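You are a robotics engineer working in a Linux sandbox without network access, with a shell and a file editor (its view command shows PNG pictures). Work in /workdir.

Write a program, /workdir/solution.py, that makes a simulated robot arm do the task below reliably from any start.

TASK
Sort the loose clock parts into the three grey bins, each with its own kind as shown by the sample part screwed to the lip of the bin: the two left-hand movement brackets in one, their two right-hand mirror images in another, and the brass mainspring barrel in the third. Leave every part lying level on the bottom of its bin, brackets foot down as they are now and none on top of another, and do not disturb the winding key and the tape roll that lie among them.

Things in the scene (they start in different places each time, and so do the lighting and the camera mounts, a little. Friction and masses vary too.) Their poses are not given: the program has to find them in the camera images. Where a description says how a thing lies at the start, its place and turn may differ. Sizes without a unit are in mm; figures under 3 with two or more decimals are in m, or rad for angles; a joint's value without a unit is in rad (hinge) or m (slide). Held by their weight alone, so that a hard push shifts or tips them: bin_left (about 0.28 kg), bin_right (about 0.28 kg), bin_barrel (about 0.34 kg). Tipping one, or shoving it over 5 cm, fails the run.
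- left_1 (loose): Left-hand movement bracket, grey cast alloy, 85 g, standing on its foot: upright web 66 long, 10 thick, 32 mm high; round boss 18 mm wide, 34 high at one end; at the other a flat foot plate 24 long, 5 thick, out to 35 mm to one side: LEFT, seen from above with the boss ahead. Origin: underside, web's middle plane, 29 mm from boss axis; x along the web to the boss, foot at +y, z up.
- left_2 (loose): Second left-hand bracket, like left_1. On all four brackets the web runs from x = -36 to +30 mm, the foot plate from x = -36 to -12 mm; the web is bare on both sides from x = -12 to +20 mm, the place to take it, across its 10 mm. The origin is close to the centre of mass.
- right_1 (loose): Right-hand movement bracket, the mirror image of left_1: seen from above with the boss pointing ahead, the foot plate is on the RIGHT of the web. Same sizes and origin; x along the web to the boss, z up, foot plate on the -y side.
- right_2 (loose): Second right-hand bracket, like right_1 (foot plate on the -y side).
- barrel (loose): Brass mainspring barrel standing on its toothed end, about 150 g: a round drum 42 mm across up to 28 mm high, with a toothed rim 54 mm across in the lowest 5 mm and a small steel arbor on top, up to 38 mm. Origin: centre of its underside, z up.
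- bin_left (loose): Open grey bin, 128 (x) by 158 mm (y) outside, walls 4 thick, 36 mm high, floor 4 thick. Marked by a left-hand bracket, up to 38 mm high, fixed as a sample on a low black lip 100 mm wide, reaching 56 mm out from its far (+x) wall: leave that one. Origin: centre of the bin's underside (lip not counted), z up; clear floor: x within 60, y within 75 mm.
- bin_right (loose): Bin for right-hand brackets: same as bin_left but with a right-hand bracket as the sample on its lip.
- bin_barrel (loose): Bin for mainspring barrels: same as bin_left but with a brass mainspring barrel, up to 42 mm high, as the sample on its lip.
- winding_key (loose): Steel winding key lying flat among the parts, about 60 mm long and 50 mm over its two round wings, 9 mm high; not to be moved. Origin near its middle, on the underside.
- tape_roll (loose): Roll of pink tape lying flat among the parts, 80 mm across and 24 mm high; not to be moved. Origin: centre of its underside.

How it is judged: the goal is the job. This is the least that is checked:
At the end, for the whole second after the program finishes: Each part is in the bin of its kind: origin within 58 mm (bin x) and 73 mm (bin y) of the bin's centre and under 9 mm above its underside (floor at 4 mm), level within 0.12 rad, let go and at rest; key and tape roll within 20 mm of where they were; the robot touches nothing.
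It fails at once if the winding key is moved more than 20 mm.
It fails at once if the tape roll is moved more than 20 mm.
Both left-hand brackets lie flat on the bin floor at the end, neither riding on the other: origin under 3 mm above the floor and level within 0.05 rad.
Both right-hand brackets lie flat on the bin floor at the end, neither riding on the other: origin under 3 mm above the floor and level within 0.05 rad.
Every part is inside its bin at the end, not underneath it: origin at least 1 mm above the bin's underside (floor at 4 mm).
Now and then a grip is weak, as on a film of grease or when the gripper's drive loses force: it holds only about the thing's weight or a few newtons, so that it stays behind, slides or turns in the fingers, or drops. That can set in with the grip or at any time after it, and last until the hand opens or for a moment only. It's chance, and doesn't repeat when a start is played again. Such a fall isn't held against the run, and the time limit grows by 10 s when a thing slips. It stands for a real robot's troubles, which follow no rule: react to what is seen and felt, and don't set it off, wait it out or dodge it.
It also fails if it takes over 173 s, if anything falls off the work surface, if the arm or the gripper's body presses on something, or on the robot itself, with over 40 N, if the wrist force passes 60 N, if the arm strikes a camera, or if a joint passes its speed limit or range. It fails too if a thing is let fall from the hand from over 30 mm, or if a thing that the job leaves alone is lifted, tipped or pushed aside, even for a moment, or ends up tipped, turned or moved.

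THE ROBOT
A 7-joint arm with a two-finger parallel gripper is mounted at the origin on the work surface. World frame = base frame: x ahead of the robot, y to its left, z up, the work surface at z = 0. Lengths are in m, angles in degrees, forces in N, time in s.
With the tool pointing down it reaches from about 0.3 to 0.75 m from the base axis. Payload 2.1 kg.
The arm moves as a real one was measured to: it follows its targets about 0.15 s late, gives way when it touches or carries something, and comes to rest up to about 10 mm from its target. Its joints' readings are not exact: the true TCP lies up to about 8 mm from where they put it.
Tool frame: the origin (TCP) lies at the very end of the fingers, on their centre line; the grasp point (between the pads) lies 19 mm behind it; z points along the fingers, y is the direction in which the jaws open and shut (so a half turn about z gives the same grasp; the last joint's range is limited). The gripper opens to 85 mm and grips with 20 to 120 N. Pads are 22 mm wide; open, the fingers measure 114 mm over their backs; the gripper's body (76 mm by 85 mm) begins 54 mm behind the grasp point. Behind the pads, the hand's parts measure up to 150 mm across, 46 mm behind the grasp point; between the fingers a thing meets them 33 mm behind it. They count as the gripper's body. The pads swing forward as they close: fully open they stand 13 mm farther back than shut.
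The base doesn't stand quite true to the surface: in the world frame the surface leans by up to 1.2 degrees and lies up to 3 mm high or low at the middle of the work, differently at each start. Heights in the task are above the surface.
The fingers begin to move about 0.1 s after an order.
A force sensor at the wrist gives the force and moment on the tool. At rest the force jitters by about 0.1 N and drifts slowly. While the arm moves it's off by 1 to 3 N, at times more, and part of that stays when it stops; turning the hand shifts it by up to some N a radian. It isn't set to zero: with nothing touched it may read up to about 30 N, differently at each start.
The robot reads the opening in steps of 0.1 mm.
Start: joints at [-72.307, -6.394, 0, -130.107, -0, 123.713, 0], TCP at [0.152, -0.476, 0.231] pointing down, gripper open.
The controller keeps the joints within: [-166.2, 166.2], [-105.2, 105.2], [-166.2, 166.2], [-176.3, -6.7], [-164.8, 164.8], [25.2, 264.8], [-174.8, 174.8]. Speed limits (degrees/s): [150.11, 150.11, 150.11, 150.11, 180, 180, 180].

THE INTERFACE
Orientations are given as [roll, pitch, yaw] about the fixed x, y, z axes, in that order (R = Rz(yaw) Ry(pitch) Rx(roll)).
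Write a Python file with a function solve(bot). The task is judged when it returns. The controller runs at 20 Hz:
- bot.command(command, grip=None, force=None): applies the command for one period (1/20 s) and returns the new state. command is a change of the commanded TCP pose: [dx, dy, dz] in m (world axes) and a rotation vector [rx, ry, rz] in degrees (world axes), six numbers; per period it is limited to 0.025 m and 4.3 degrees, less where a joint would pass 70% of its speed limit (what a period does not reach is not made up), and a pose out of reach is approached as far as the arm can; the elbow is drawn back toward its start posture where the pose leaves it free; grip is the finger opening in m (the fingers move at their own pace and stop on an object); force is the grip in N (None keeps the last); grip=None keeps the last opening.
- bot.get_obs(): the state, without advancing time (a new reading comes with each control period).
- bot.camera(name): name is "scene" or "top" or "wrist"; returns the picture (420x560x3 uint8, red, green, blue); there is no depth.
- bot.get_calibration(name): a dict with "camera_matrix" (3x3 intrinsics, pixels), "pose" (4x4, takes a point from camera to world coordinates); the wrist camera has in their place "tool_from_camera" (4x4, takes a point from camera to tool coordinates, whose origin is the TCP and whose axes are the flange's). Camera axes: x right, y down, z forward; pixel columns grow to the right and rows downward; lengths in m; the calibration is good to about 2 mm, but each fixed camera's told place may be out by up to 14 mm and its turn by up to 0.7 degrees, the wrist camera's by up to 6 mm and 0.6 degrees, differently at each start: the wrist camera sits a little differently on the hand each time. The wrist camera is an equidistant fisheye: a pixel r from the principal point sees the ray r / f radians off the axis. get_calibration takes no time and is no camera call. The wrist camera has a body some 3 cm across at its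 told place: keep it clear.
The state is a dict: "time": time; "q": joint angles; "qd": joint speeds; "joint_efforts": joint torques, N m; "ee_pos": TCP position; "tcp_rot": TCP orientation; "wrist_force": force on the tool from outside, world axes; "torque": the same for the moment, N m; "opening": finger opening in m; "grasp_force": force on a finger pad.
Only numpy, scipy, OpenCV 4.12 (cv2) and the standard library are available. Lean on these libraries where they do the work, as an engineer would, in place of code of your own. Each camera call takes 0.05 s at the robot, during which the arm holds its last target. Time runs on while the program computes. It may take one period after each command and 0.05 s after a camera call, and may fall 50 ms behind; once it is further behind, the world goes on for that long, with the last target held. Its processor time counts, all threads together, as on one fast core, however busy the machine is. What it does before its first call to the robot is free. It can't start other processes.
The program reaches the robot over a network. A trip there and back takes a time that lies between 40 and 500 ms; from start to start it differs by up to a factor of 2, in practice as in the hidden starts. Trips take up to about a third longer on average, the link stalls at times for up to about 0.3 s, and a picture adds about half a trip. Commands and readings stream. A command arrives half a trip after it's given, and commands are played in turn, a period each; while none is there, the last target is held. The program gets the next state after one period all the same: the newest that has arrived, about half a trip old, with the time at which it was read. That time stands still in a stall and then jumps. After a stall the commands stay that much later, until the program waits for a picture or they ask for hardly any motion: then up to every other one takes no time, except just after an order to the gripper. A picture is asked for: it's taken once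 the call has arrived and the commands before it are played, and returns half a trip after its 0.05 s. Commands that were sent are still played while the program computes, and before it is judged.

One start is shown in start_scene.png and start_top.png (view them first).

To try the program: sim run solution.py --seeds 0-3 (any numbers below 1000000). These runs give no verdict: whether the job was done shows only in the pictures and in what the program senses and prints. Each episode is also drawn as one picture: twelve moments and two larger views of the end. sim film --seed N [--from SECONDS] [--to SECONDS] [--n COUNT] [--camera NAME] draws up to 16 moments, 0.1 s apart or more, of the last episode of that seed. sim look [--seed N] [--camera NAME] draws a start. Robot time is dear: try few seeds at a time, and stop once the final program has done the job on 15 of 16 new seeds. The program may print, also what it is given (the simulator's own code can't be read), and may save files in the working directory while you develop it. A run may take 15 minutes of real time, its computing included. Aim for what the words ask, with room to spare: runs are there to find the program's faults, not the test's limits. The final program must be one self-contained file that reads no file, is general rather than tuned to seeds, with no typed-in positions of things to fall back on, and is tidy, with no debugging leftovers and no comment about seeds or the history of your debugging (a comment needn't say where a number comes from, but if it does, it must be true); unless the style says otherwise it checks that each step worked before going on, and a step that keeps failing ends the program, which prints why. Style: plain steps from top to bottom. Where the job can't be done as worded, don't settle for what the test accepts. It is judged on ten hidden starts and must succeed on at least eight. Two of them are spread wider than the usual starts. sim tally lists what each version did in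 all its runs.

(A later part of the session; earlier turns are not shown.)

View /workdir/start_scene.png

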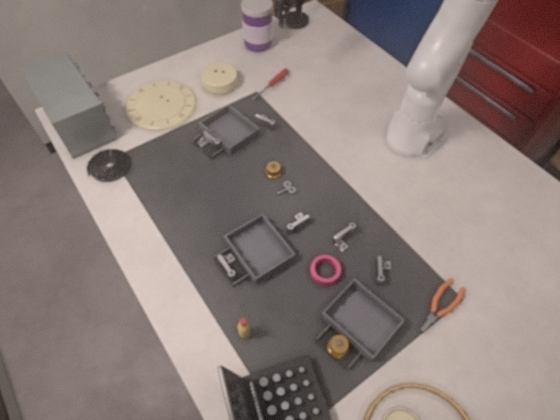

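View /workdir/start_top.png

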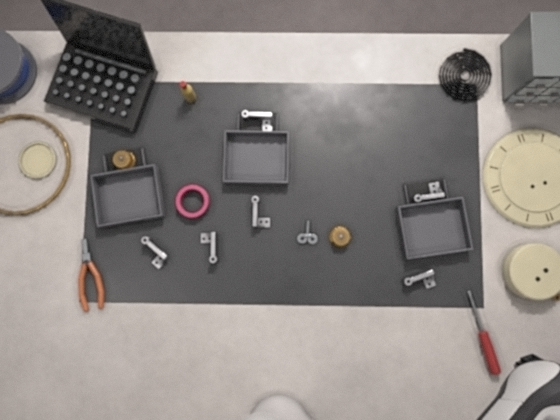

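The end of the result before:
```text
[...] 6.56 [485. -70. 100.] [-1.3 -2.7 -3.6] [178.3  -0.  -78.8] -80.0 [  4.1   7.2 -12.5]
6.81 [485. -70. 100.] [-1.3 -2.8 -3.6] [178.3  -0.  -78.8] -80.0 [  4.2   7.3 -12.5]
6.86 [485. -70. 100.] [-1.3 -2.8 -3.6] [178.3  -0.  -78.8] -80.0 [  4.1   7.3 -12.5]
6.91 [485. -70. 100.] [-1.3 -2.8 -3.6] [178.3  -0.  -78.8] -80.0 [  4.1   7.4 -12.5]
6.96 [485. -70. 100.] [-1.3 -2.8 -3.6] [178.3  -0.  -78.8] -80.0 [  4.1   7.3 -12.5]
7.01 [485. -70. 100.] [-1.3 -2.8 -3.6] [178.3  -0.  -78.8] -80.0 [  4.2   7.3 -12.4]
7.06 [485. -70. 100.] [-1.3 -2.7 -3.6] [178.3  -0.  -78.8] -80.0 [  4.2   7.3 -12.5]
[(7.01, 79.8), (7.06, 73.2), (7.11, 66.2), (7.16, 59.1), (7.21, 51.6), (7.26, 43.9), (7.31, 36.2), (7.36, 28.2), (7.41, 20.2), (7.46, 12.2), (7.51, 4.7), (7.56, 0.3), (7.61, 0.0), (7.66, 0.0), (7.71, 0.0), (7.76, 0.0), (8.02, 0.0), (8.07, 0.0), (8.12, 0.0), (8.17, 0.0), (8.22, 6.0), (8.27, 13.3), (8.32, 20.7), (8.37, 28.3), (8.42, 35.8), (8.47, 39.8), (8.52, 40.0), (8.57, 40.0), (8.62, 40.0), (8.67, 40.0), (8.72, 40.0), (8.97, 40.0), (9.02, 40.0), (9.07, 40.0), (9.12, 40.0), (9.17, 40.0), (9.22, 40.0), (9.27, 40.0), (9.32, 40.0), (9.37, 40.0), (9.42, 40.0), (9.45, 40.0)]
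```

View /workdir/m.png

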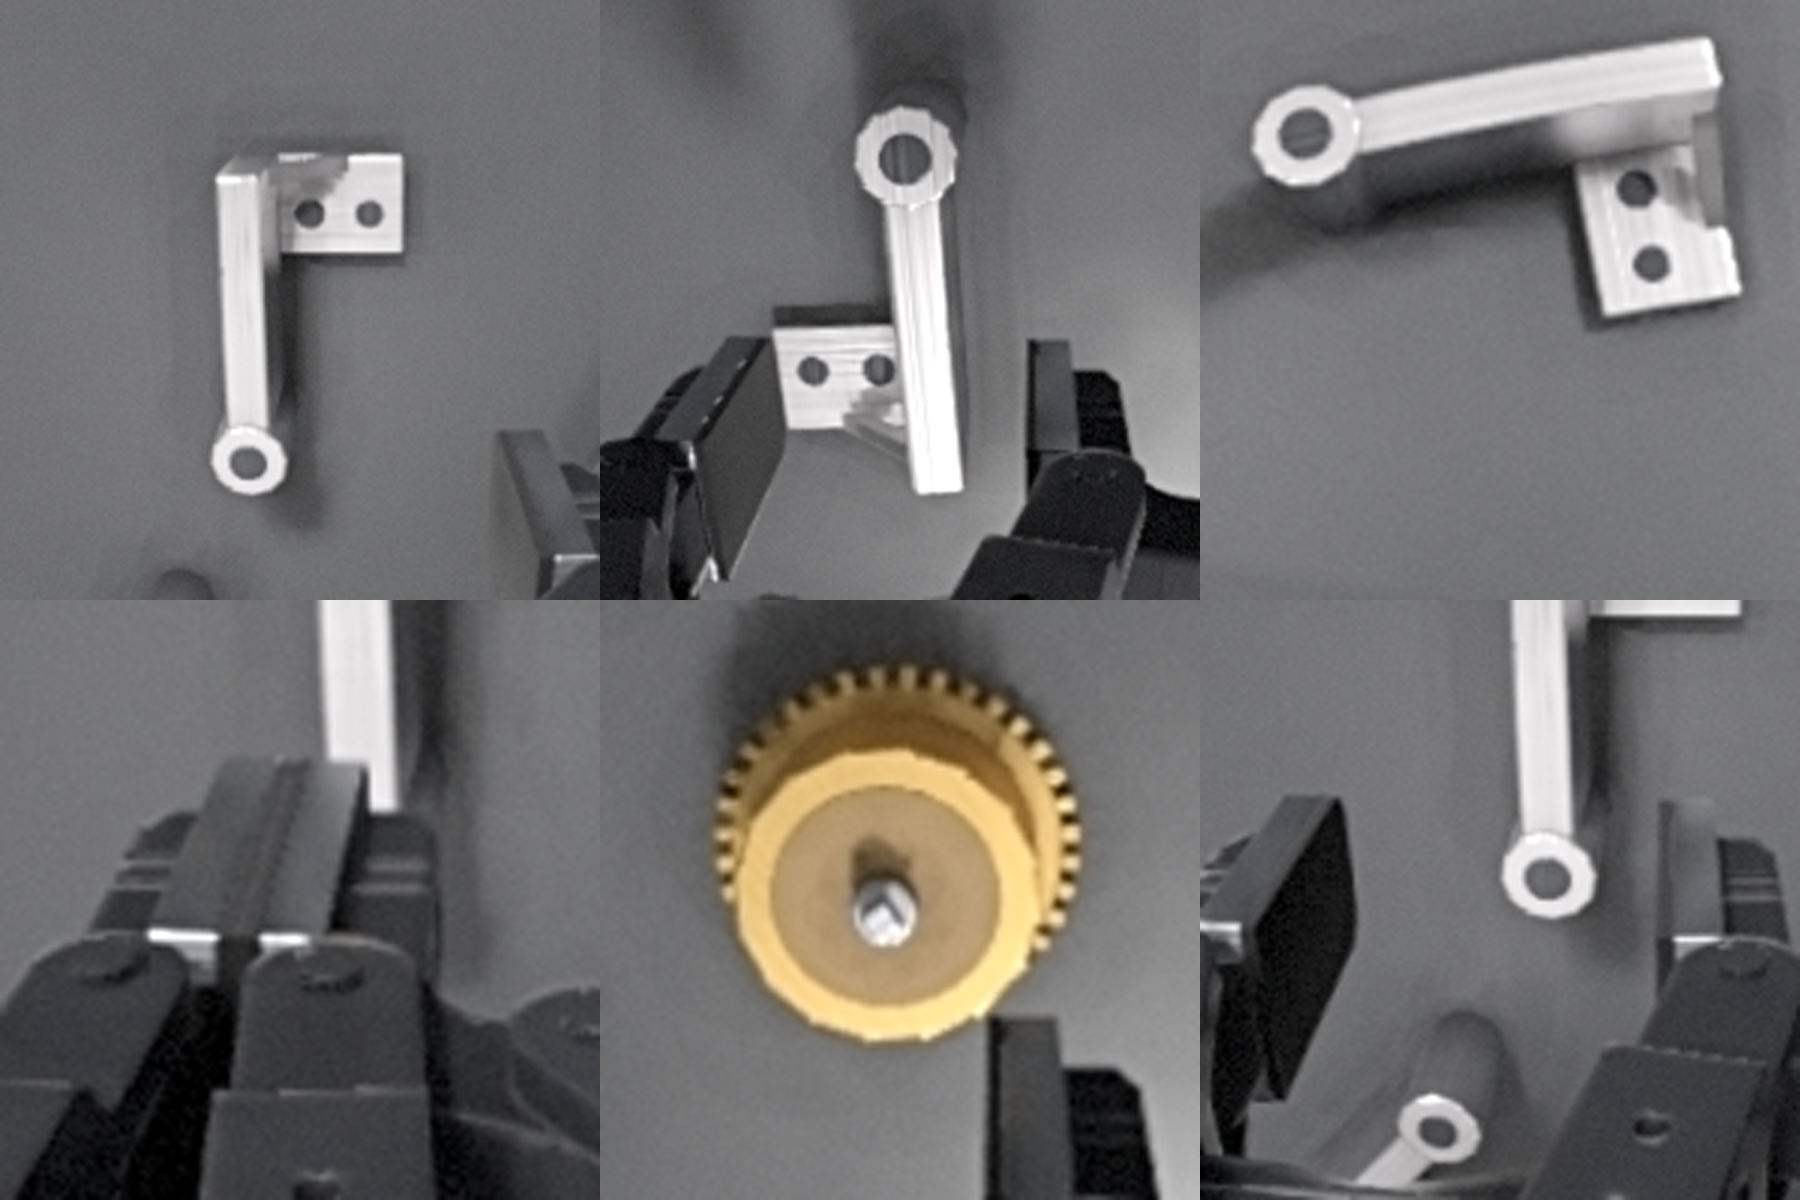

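```bash
cd /workdir; cat > probe3.py <<'E'
import numpy as np, pickle, os
def solve(bot):
    D={'top':(bot.camera('top'),bot.get_calibration('top'))}
    o=bot.get_obs(); d=np.array([.19,-.31,.13])-o['ee_pos']; n=24
    s=(1-np.cos(np.pi*np.arange(n+1)/n))/2
    for k in np.diff(s): bot.command([*(k*d),0,0,0])
    for i in range(8): bot.command([0]*6)
    D['w']=[(bot.camera('wrist'),bot.get_obs())]; D['c']=bot.get_calibration('wrist')
    for i in range(12): bot.command([0]*6,grip=.03)
    D['w'].append((bot.camera('wrist'),bot.get_obs()))
    k=len([f for f in os.listdir('/workdir/d') if f.startswith('f')])
    print(k,D['c']['tool_from_camera'][:3,3],D['c']['camera_matrix'][:2].ravel())
    pickle.dump(D,open('/workdir/d/f%d_%d.pkl'%(k,int(D['c']['camera_matrix'][0,2]*1000)),'wb'))
E
sim run probe3.py --seeds 0-5; ls d; python3 -c "
import cv2,numpy as np,pickle,glob
Ds=[pickle.load(open(f,'rb')) for f in sorted(glob.glob('d/f*'))]
cv2.imwrite('m.png',np.vstack([np.hstack([cv2.resize(w[0][230:400,70:420,::-1],None,fx=2,fy=2,interpolation=cv2.INTER_CUBIC) for w in D['w']]) for D in Ds]))
"
```

View /workdir/m.png

```text
seed 0: ran (4.11 s)
  peaks (forces smoothed over 0.04 s; joint_speed as a share of its limit): {'wrist_N': 1.04, 'joint_speed': 0.27}
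  printed:
    2 [-0.06653592 -0.02489851 -0.1423485 ] [325.1922621    0.         287.89959686   0.         325.1922621
     215.53394496]
seed 1: ran (4.17 s)
  peaks (forces smoothed over 0.04 s; joint_speed as a share of its limit): {'wrist_N': 1.05, 'joint_speed': 0.28}
  printed:
    1 [-0.06653607 -0.02489697 -0.14234779] [325.1922621    0.         287.89959686   0.         325.1922621
     215.53394496]
seed 2: ran (4.03 s)
  peaks (forces smoothed over 0.04 s; joint_speed as a share of its limit): {'wrist_N': 1.05, 'joint_speed': 0.28}
  printed:
    0 [-0.06653606 -0.02489652 -0.14234763] [325.1922621    0.         287.89959686   0.         325.1922621
     215.53394496]
seed 3: ran (4.03 s)
  peaks (forces smoothed over 0.04 s; joint_speed as a share of its limit): {'wrist_N': 1.05, 'joint_speed': 0.28}
  printed:
    3 [-0.06653638 -0.02489803 -0.14234798] [325.1922621    0.         287.89959686   0.         325.1922621
     215.53394496]
seed 4: ran (4.03 s)
  peaks (forces smoothed over 0.04 s; joint_speed as a share of its limit): {'wrist_N': 1.05, 'joint_speed': 0.28}
  printed:
    4 [-0.06653591 -0.02489641 -0.14234769] [325.1922621    0.         287.89959686   0.         325.1922621
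     215.53394496]
seed 5: ran (4.04 s)
  peaks (forces smoothed over 0.04 s; joint_speed as a share of its limit): {'wrist_N': 1.04, 'joint_speed': 0.27}
  printed:
    5 [-0.06653607 -0.02489757 -0.14234802] [325.1922621    0.         287.89959686   0.         325.1922621
     215.53394496]
seed 0 drawn, picture: /workdir/pics/film_8_0.png
seed 1 drawn, picture: /workdir/pics/film_8_1.png
seed 2 drawn, picture: /workdir/pics/film_8_2.png
seed 3 drawn, picture: /workdir/pics/film_8_3.png
seed 4 drawn, picture: /workdir/pics/film_8_4.png
seed 5 drawn, picture: /workdir/pics/film_8_5.png
6 run
f0_287899.pkl
f1_287899.pkl
f2_287899.pkl
f3_287899.pkl
f4_287899.pkl
f5_287899.pkl
p0.pkl
w0.pkl
```

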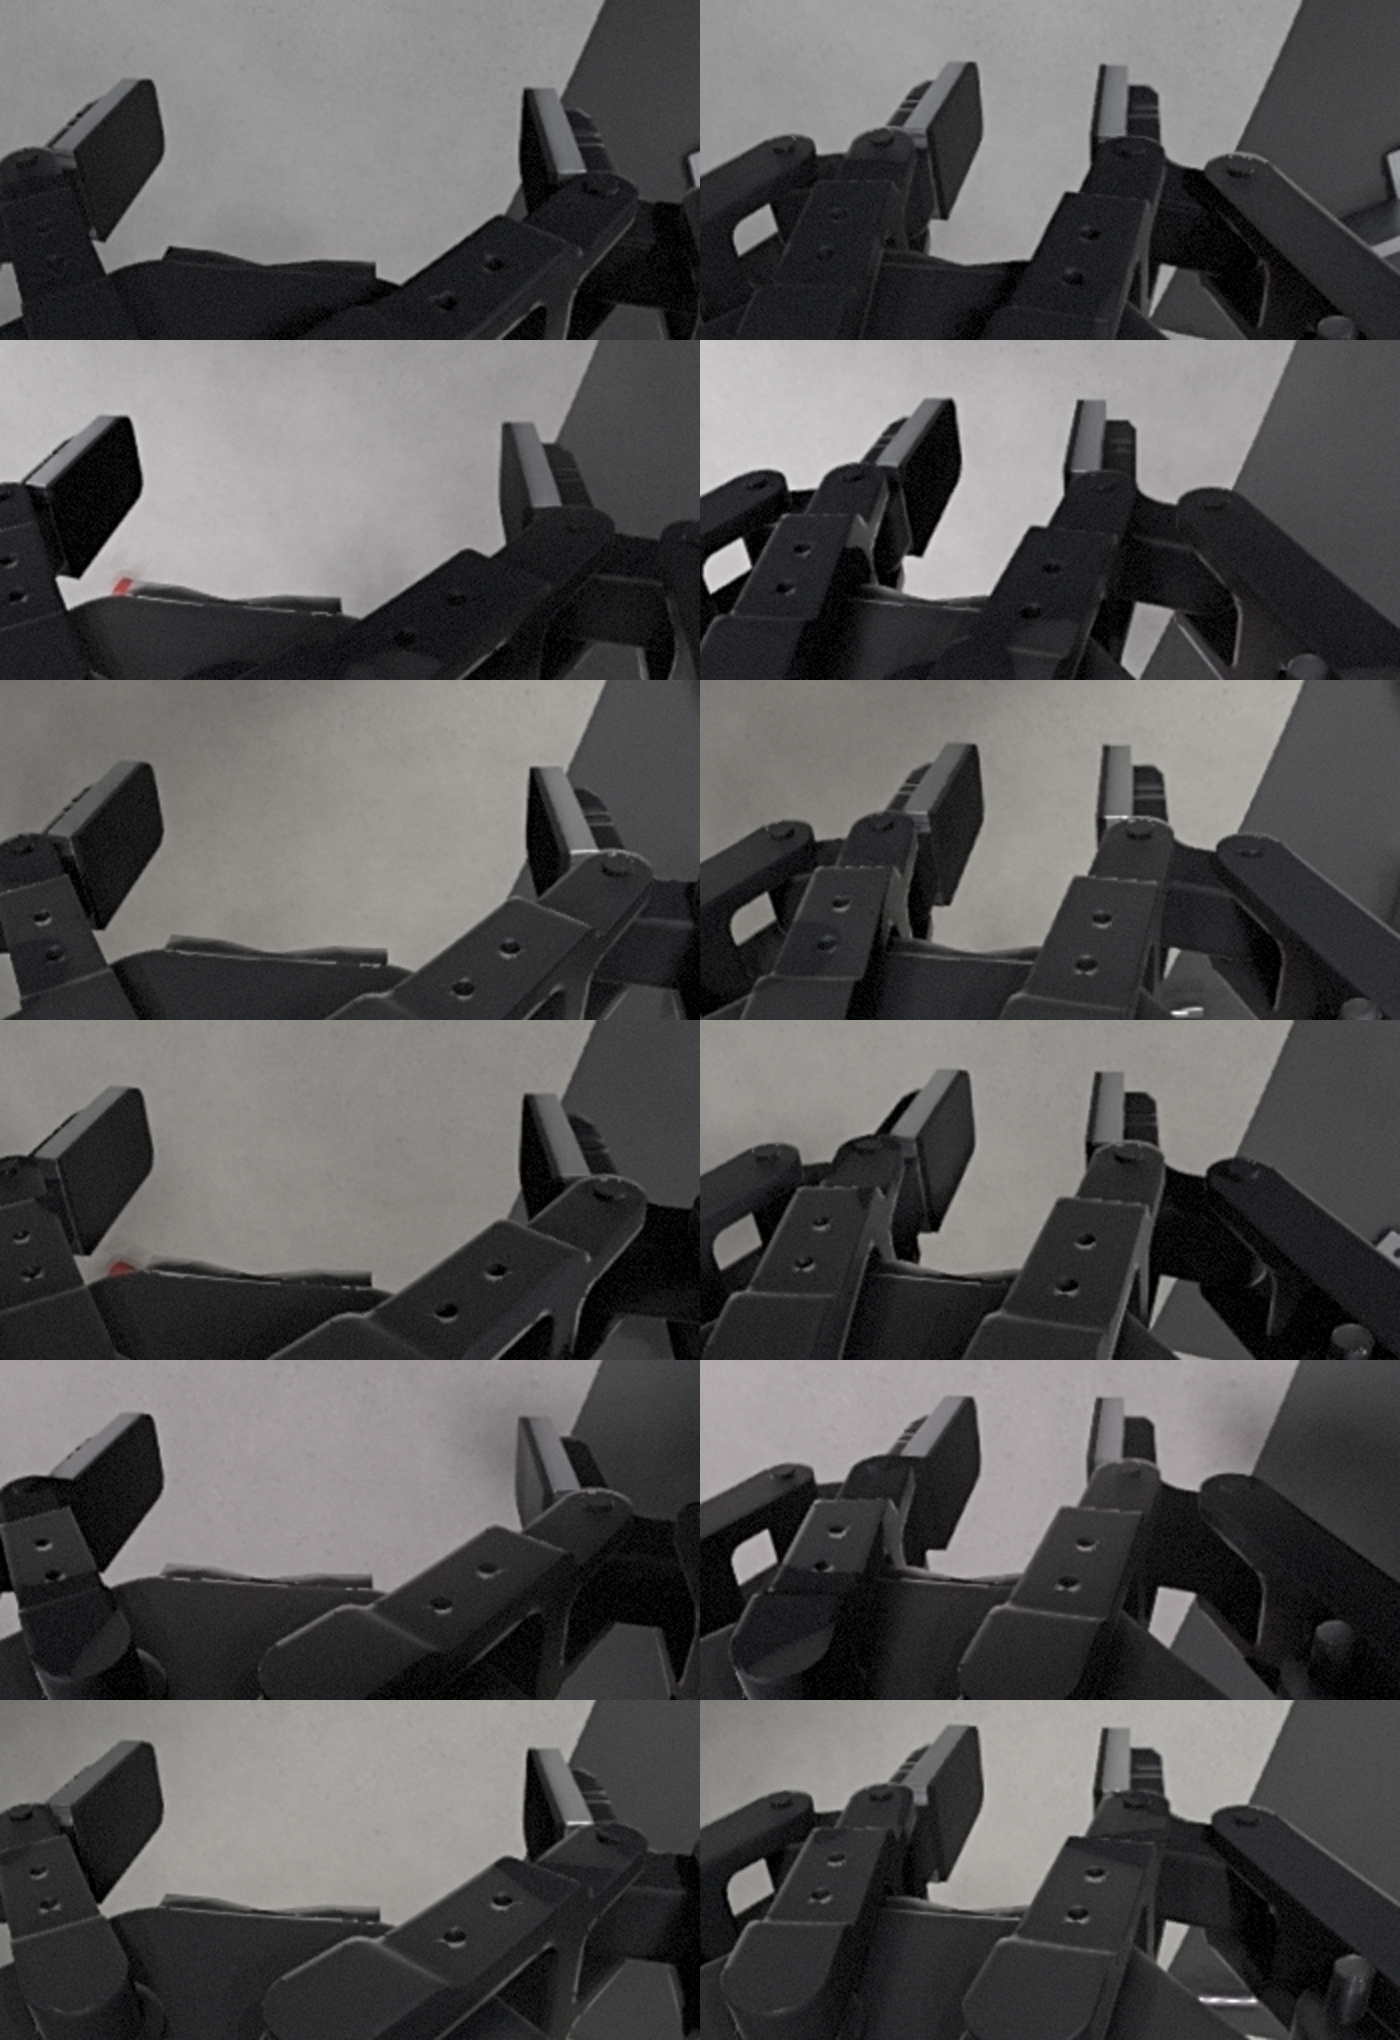

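```bash
cd /workdir; cat > vis.py <<'E'
import itertools

import cv2
import numpy as np
from scipy.ndimage import map_coordinates
from scipy.optimize import least_squares
from scipy.spatial.transform import Rotation

cv2.setNumThreads(1)
MM = 0.001


class StepFailed(Exception):
    """A step's check did not pass."""


# ---------------------------------------------------------------- geometry

def frame(position, yaw=0.0):
    pose = np.eye(4)
    pose[:3, :3] = Rotation.from_euler("z", yaw, degrees=True).as_matrix()
    pose[:3, 3] = position
    return pose


def apply(pose, points):
    return np.asarray(points) @ pose[:3, :3].T + pose[:3, 3]


def yaw_of(pose):
    return np.degrees(np.arctan2(pose[1, 0], pose[0, 0]))


def wrap(angle):
    return (angle + 180) % 360 - 180


# ---------------------------------------------------------------- edge models
# A model has a row per edge point: place, tangent, direction of the brighter side.

def line(a, b, bright, spacing=3):
    a, b = np.array(a, float), np.array(b, float)
    length = np.linalg.norm(b - a)
    return np.array([[*(p * MM), *((b - a) / length), *bright]
                     for p in np.linspace(a, b, max(2, round(length / spacing) + 1))])


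def ring(centre, radius, bright_outward, count):
    rows = []
    for a in np.arange(count) * 2 * np.pi / count:
        out = np.array([np.cos(a), np.sin(a), 0])
        rows.append([*((centre + radius * out) * MM), -out[1], out[0], 0, *(bright_outward * out)])
    return np.array(rows)


def bracket_model(side):
    boss = ring((29, 0, 34), 9, -1, 14)
    return np.vstack([
        line((-33, 5, 32), (17, 5, 32), (0, -1, 0), 4),
        line((-33, -5, 32), (17, -5, 32), (0, 1, 0), 4),
        line((-36, -3, 32), (-36, 3, 32), (1, 0, 0)),
        boss[boss[:, 0] > 22 * MM],
        ring((29, 0, 34), 4.5, 1, 8),
        line((-12, 15, 5), (-12, 33, 5), (-1, 0, 0)),
        line((-34, 35, 5), (-14, 35, 5), (0, -1, 0)),
        line((-36, 27, 5), (-36, 33, 5), (1, 0, 0)),
    ]) * np.tile([1, side, 1], 3)


def bin_model():
    edges = []
    for s in (1, -1):
        for inset, way in ((0, -s), (4, s)):
            x, y = s * (64 - inset), s * (79 - inset)
            edges.append(line((x, -70, 36), (x, 70, 36), (way, 0, 0), 10))
            edges.append(line((-55, y, 36), (55, y, 36), (0, way, 0), 10))
    return np.vstack(edges)


def pad_model():
    """The pads of the fully open gripper, in the tool frame."""
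    edges = [line((11, 42.5, -17), (11, 42.5, -40), (1, 0, 0), 2)]
    for s in (1, -1):
        y = s * 42.5
        edges += [line((-9, y, -13), (9, y, -13), (0, 0, 1), 1.5),
                  line((-11, y + s, -13), (-11, y + 5 * s, -13), (-1, 0, 0), 0.7)]
    return np.vstack(edges)


MODELS = {"left": bracket_model(1), "right": bracket_model(-1),
          "barrel": np.vstack([ring((0, 0, 28), 21, -1, 36), ring((0, 0, 28), 15, 1, 24)])}
BARREL_OUTLINE = ring((0, 0, 15), 25, -1, 32)
BIN = bin_model()
PADS = pad_model()


# ---------------------------------------------------------------- pictures

class View:
    """A picture and the camera that took it."""

    def __init__(self, picture, matrix, pose, fisheye):
        self.matrix, self.pose, self.fisheye = matrix, pose, fisheye
        rgb = cv2.GaussianBlur(picture.astype(np.float32), (0, 0), 0.6)
        self.rgb = rgb
        self.grey = np.log(rgb.mean(axis=2) + 30)
        self.brass = (rgb[..., :2].min(axis=2) - rgb[..., 2]) / (rgb[..., 0] + 30)

    def project(self, points):
        p = (points - self.pose[:3, 3]) @ self.pose[:3, :3]
        scale = 1 / p[..., 2]
        if self.fisheye:
            r = np.hypot(p[..., 0], p[..., 1]) + 1e-9
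            scale = np.arctan2(r, p[..., 2]) / r
        return p[..., :2] * scale[..., None] * np.diag(self.matrix)[:2] + self.matrix[:2, 2]

    def rectify(self, image, xs, ys, z):
        """The image as it falls on a level plane; rows run along x, columns along y."""
        x, y = np.meshgrid(xs, ys, indexing="ij")
        uv = self.project(np.dstack([x, y, np.full_like(x, z)])).astype(np.float32)
        return cv2.remap(image, uv, None, cv2.INTER_LINEAR, borderMode=cv2.BORDER_REPLICATE)


class Search:
    """How well upright models match an image at each place and yaw of a level grid."""

    DIRECTIONS = 16

    def __init__(self, view, image, centre, reach, step):
        self.view, self.image, self.z, self.step = view, image, centre[2], step
        self.xs, self.ys = (c + np.arange(-round(r / step), round(r / step) + 1) * step
                            for c, r in zip(centre, np.broadcast_to(reach, 2)))
        self.border = round(0.105 / step)
        self.layers = {}

    def layer(self, height):
        """Edge strength for each direction on the plane at this height."""
        if height not in self.layers:
            xs, ys = (a[0] + np.arange(-self.border, len(a) + self.border) * self.step
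                      for a in (self.xs, self.ys))
            flat = self.view.rectify(self.image, xs, ys, self.z + height)
            flat = cv2.GaussianBlur(flat, (0, 0), 0.6)
            gx = cv2.Sobel(flat, cv2.CV_32F, 0, 1, scale=1 / 8)
            gy = cv2.Sobel(flat, cv2.CV_32F, 1, 0, scale=1 / 8)
            norm = np.sqrt(gx * gx + gy * gy + 0.03 ** 2)
            gx, gy = gx / norm, gy / norm
            self.layers[height] = [cv2.addWeighted(gx, np.cos(a), gy, np.sin(a), 0)
                                   for a in np.arange(self.DIRECTIONS) * 2 * np.pi / self.DIRECTIONS]
        return self.layers[height]

    def match(self, model, yaws):
        """The best score (1 is perfect) and its yaw at each place."""
        n, m = len(self.xs), len(self.ys)
        best, best_yaw = np.full((n, m), -1, np.float32), np.zeros((n, m), np.float32)
        for yaw in yaws:
            turn = frame((0, 0, 0), yaw)
            cells = np.rint(apply(turn, model[:, :3])[:, :2] / self.step).astype(int) + self.border
            bright = apply(turn, model[:, 6:])
            ways = np.rint(np.arctan2(bright[:, 1], bright[:, 0]) * self.DIRECTIONS / (2 * np.pi))
            total = np.zeros((n, m), np.float32)
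            for (i, j), way, height in zip(cells, ways.astype(int), model[:, 2]):
                total += self.layer(height)[way][i:i + n, j:j + m]
            total /= len(model)
            best_yaw[total > best] = yaw
            np.maximum(best, total, out=best)
        return best, best_yaw

    def peak(self, match, allowed=True):
        """The score and pose of the best allowed place of a match."""
        score = np.where(allowed, match[0], -1)
        i, j = np.unravel_index(score.argmax(), score.shape)
        return float(score[i, j]), frame((self.xs[i], self.ys[j], self.z), match[1][i, j])

    def local(self, pose):
        """The grid's x and y in the frame of a pose."""
        dx, dy = self.xs[:, None] - pose[0, 3], self.ys[None, :] - pose[1, 3]
        return dx * pose[0, 0] + dy * pose[1, 0], dx * pose[0, 1] + dy * pose[1, 1]


def fit(view, model, start, spread, ranges=(5, 3, 2)):
    """Pull a model onto the picture's edges. spread: how far the start may be off, along its
    axes (m) and about them (rad). Returns the pose and the share of edge points confirmed."""
    def pose_at(x):
        change = frame(x[:3] * spread[:3])
        change[:3, :3] = Rotation.from_rotvec(x[3:] * spread[3:]).as_matrix()
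        return start @ change

    def misfit(x):
        uv = view.project(apply(pose_at(x), model[found, :3]))
        return np.r_[((uv - edges[found]) * normal[found]).sum(axis=1), 0.5 * x]

    spread, x = np.array(spread, float), np.zeros(6)
    for reach in ranges:
        uv, along, toward = (view.project(apply(pose_at(x), model[:, :3] + MM * d))
                             for d in (0, model[:, 3:6], model[:, 6:]))
        normal = (along - uv)[:, ::-1] * [1, -1]
        normal *= np.sign((normal * (toward - uv)).sum(axis=1, keepdims=True) + 1e-9)
        normal /= np.linalg.norm(normal, axis=1, keepdims=True)
        offsets = np.arange(-reach - 1, reach + 1.1, 0.25)
        samples = uv[:, None] + offsets[None, :, None] * normal[:, None]
        profile = map_coordinates(view.grey, [samples[..., 1], samples[..., 0]], order=1, mode="nearest")
        slope = profile[:, 8:] - profile[:, :-8]
        at = slope.argmax(axis=1)
        found = (slope.max(axis=1) > 0.04) & (at > 0) & (at < slope.shape[1] - 1)
        edges = uv + offsets[at + 4, None] * normal
        x = least_squares(misfit, x, loss="soft_l1", f_scale=0.5, max_nfev=6).x
    return pose_at(x), np.sum(np.abs(misfit(x)[:-6]) < 1.2) / len(model)
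E
cat > t1.py <<'E'
from vis import *
import pickle,glob,time
np.set_printoptions(precision=1,suppress=True)
def draw(im,v,model,pose,k,col=(0,0,255)):
    for u in v.project(apply(pose,model[:,:3])): cv2.circle(im,tuple(np.rint((u+.5)*k-.5).astype(int)),1,col,-1)
if __name__=='__main__':
  out=[];cams=[]
  for f in sorted(glob.glob('d/f*')):
    D=pickle.load(open(f,'rb')); c=D['c']; im=D['w'][0][0]
    v=View(im,c['camera_matrix'],c['tool_from_camera'],True)
    t=time.time()
    s=Search(v,v.grey,(0,0,0),.012,.001)
    m=PADS[PADS[:,5]==0].copy(); m[m[:,8]==1,6:]=np.c_[0*m[m[:,8]==1,1],-np.sign(m[m[:,8]==1,1]),0*m[m[:,8]==1,1]]
    sc,p=s.peak(s.match(m,[0]))
    p2,sup=fit(v,PADS,p,[.005,.005,.005,0,0,.005],(6,4,2))
    print(f,sc,p[:3,3]*1e3,p2[:3,3]*1e3,sup,time.time()-t)
    b=cv2.resize(im[...,::-1],None,fx=4,fy=4,interpolation=cv2.INTER_CUBIC); draw(b,v,PADS,p2,4)
    out.append(np.hstack([b[1000:1400,320:700],b[1000:1400,1250:1550]]))
  cv2.imwrite('m.png',np.vstack([np.hstack(out[i:i+2]) for i in (0,2,4)]))
E
python3 t1.py
```

View /workdir/m.png

```text
d/f0_287899.pkl 0.9763548970222473 [ 6. -1.  0.] [ 4.6 -1.7 -1.2] 0.8490566037735849 0.03691458702087402
d/f1_287899.pkl 0.9589232206344604 [4. 4. 0.] [ 2.6  3.3 -3.1] 0.8490566037735849 0.029658079147338867
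d/f2_287899.pkl 0.8989304304122925 [ 6. -2.  0.] [ 3.5 -2.7 -4.1] 0.8679245283018868 0.029080867767333984
d/f3_287899.pkl 0.8468624949455261 [2. 0. 0.] [-0.2 -1.  -4.8] 0.8490566037735849 0.028877973556518555
d/f4_287899.pkl 0.9503237009048462 [-1. -1.  0.] [-0.7 -0.6  2.8] 0.8490566037735849 0.03015732765197754
d/f5_287899.pkl 0.981826663017273 [-4. -2.  0.] [-4.1 -2.3  0.3] 0.8490566037735849 0.02834630012512207
```

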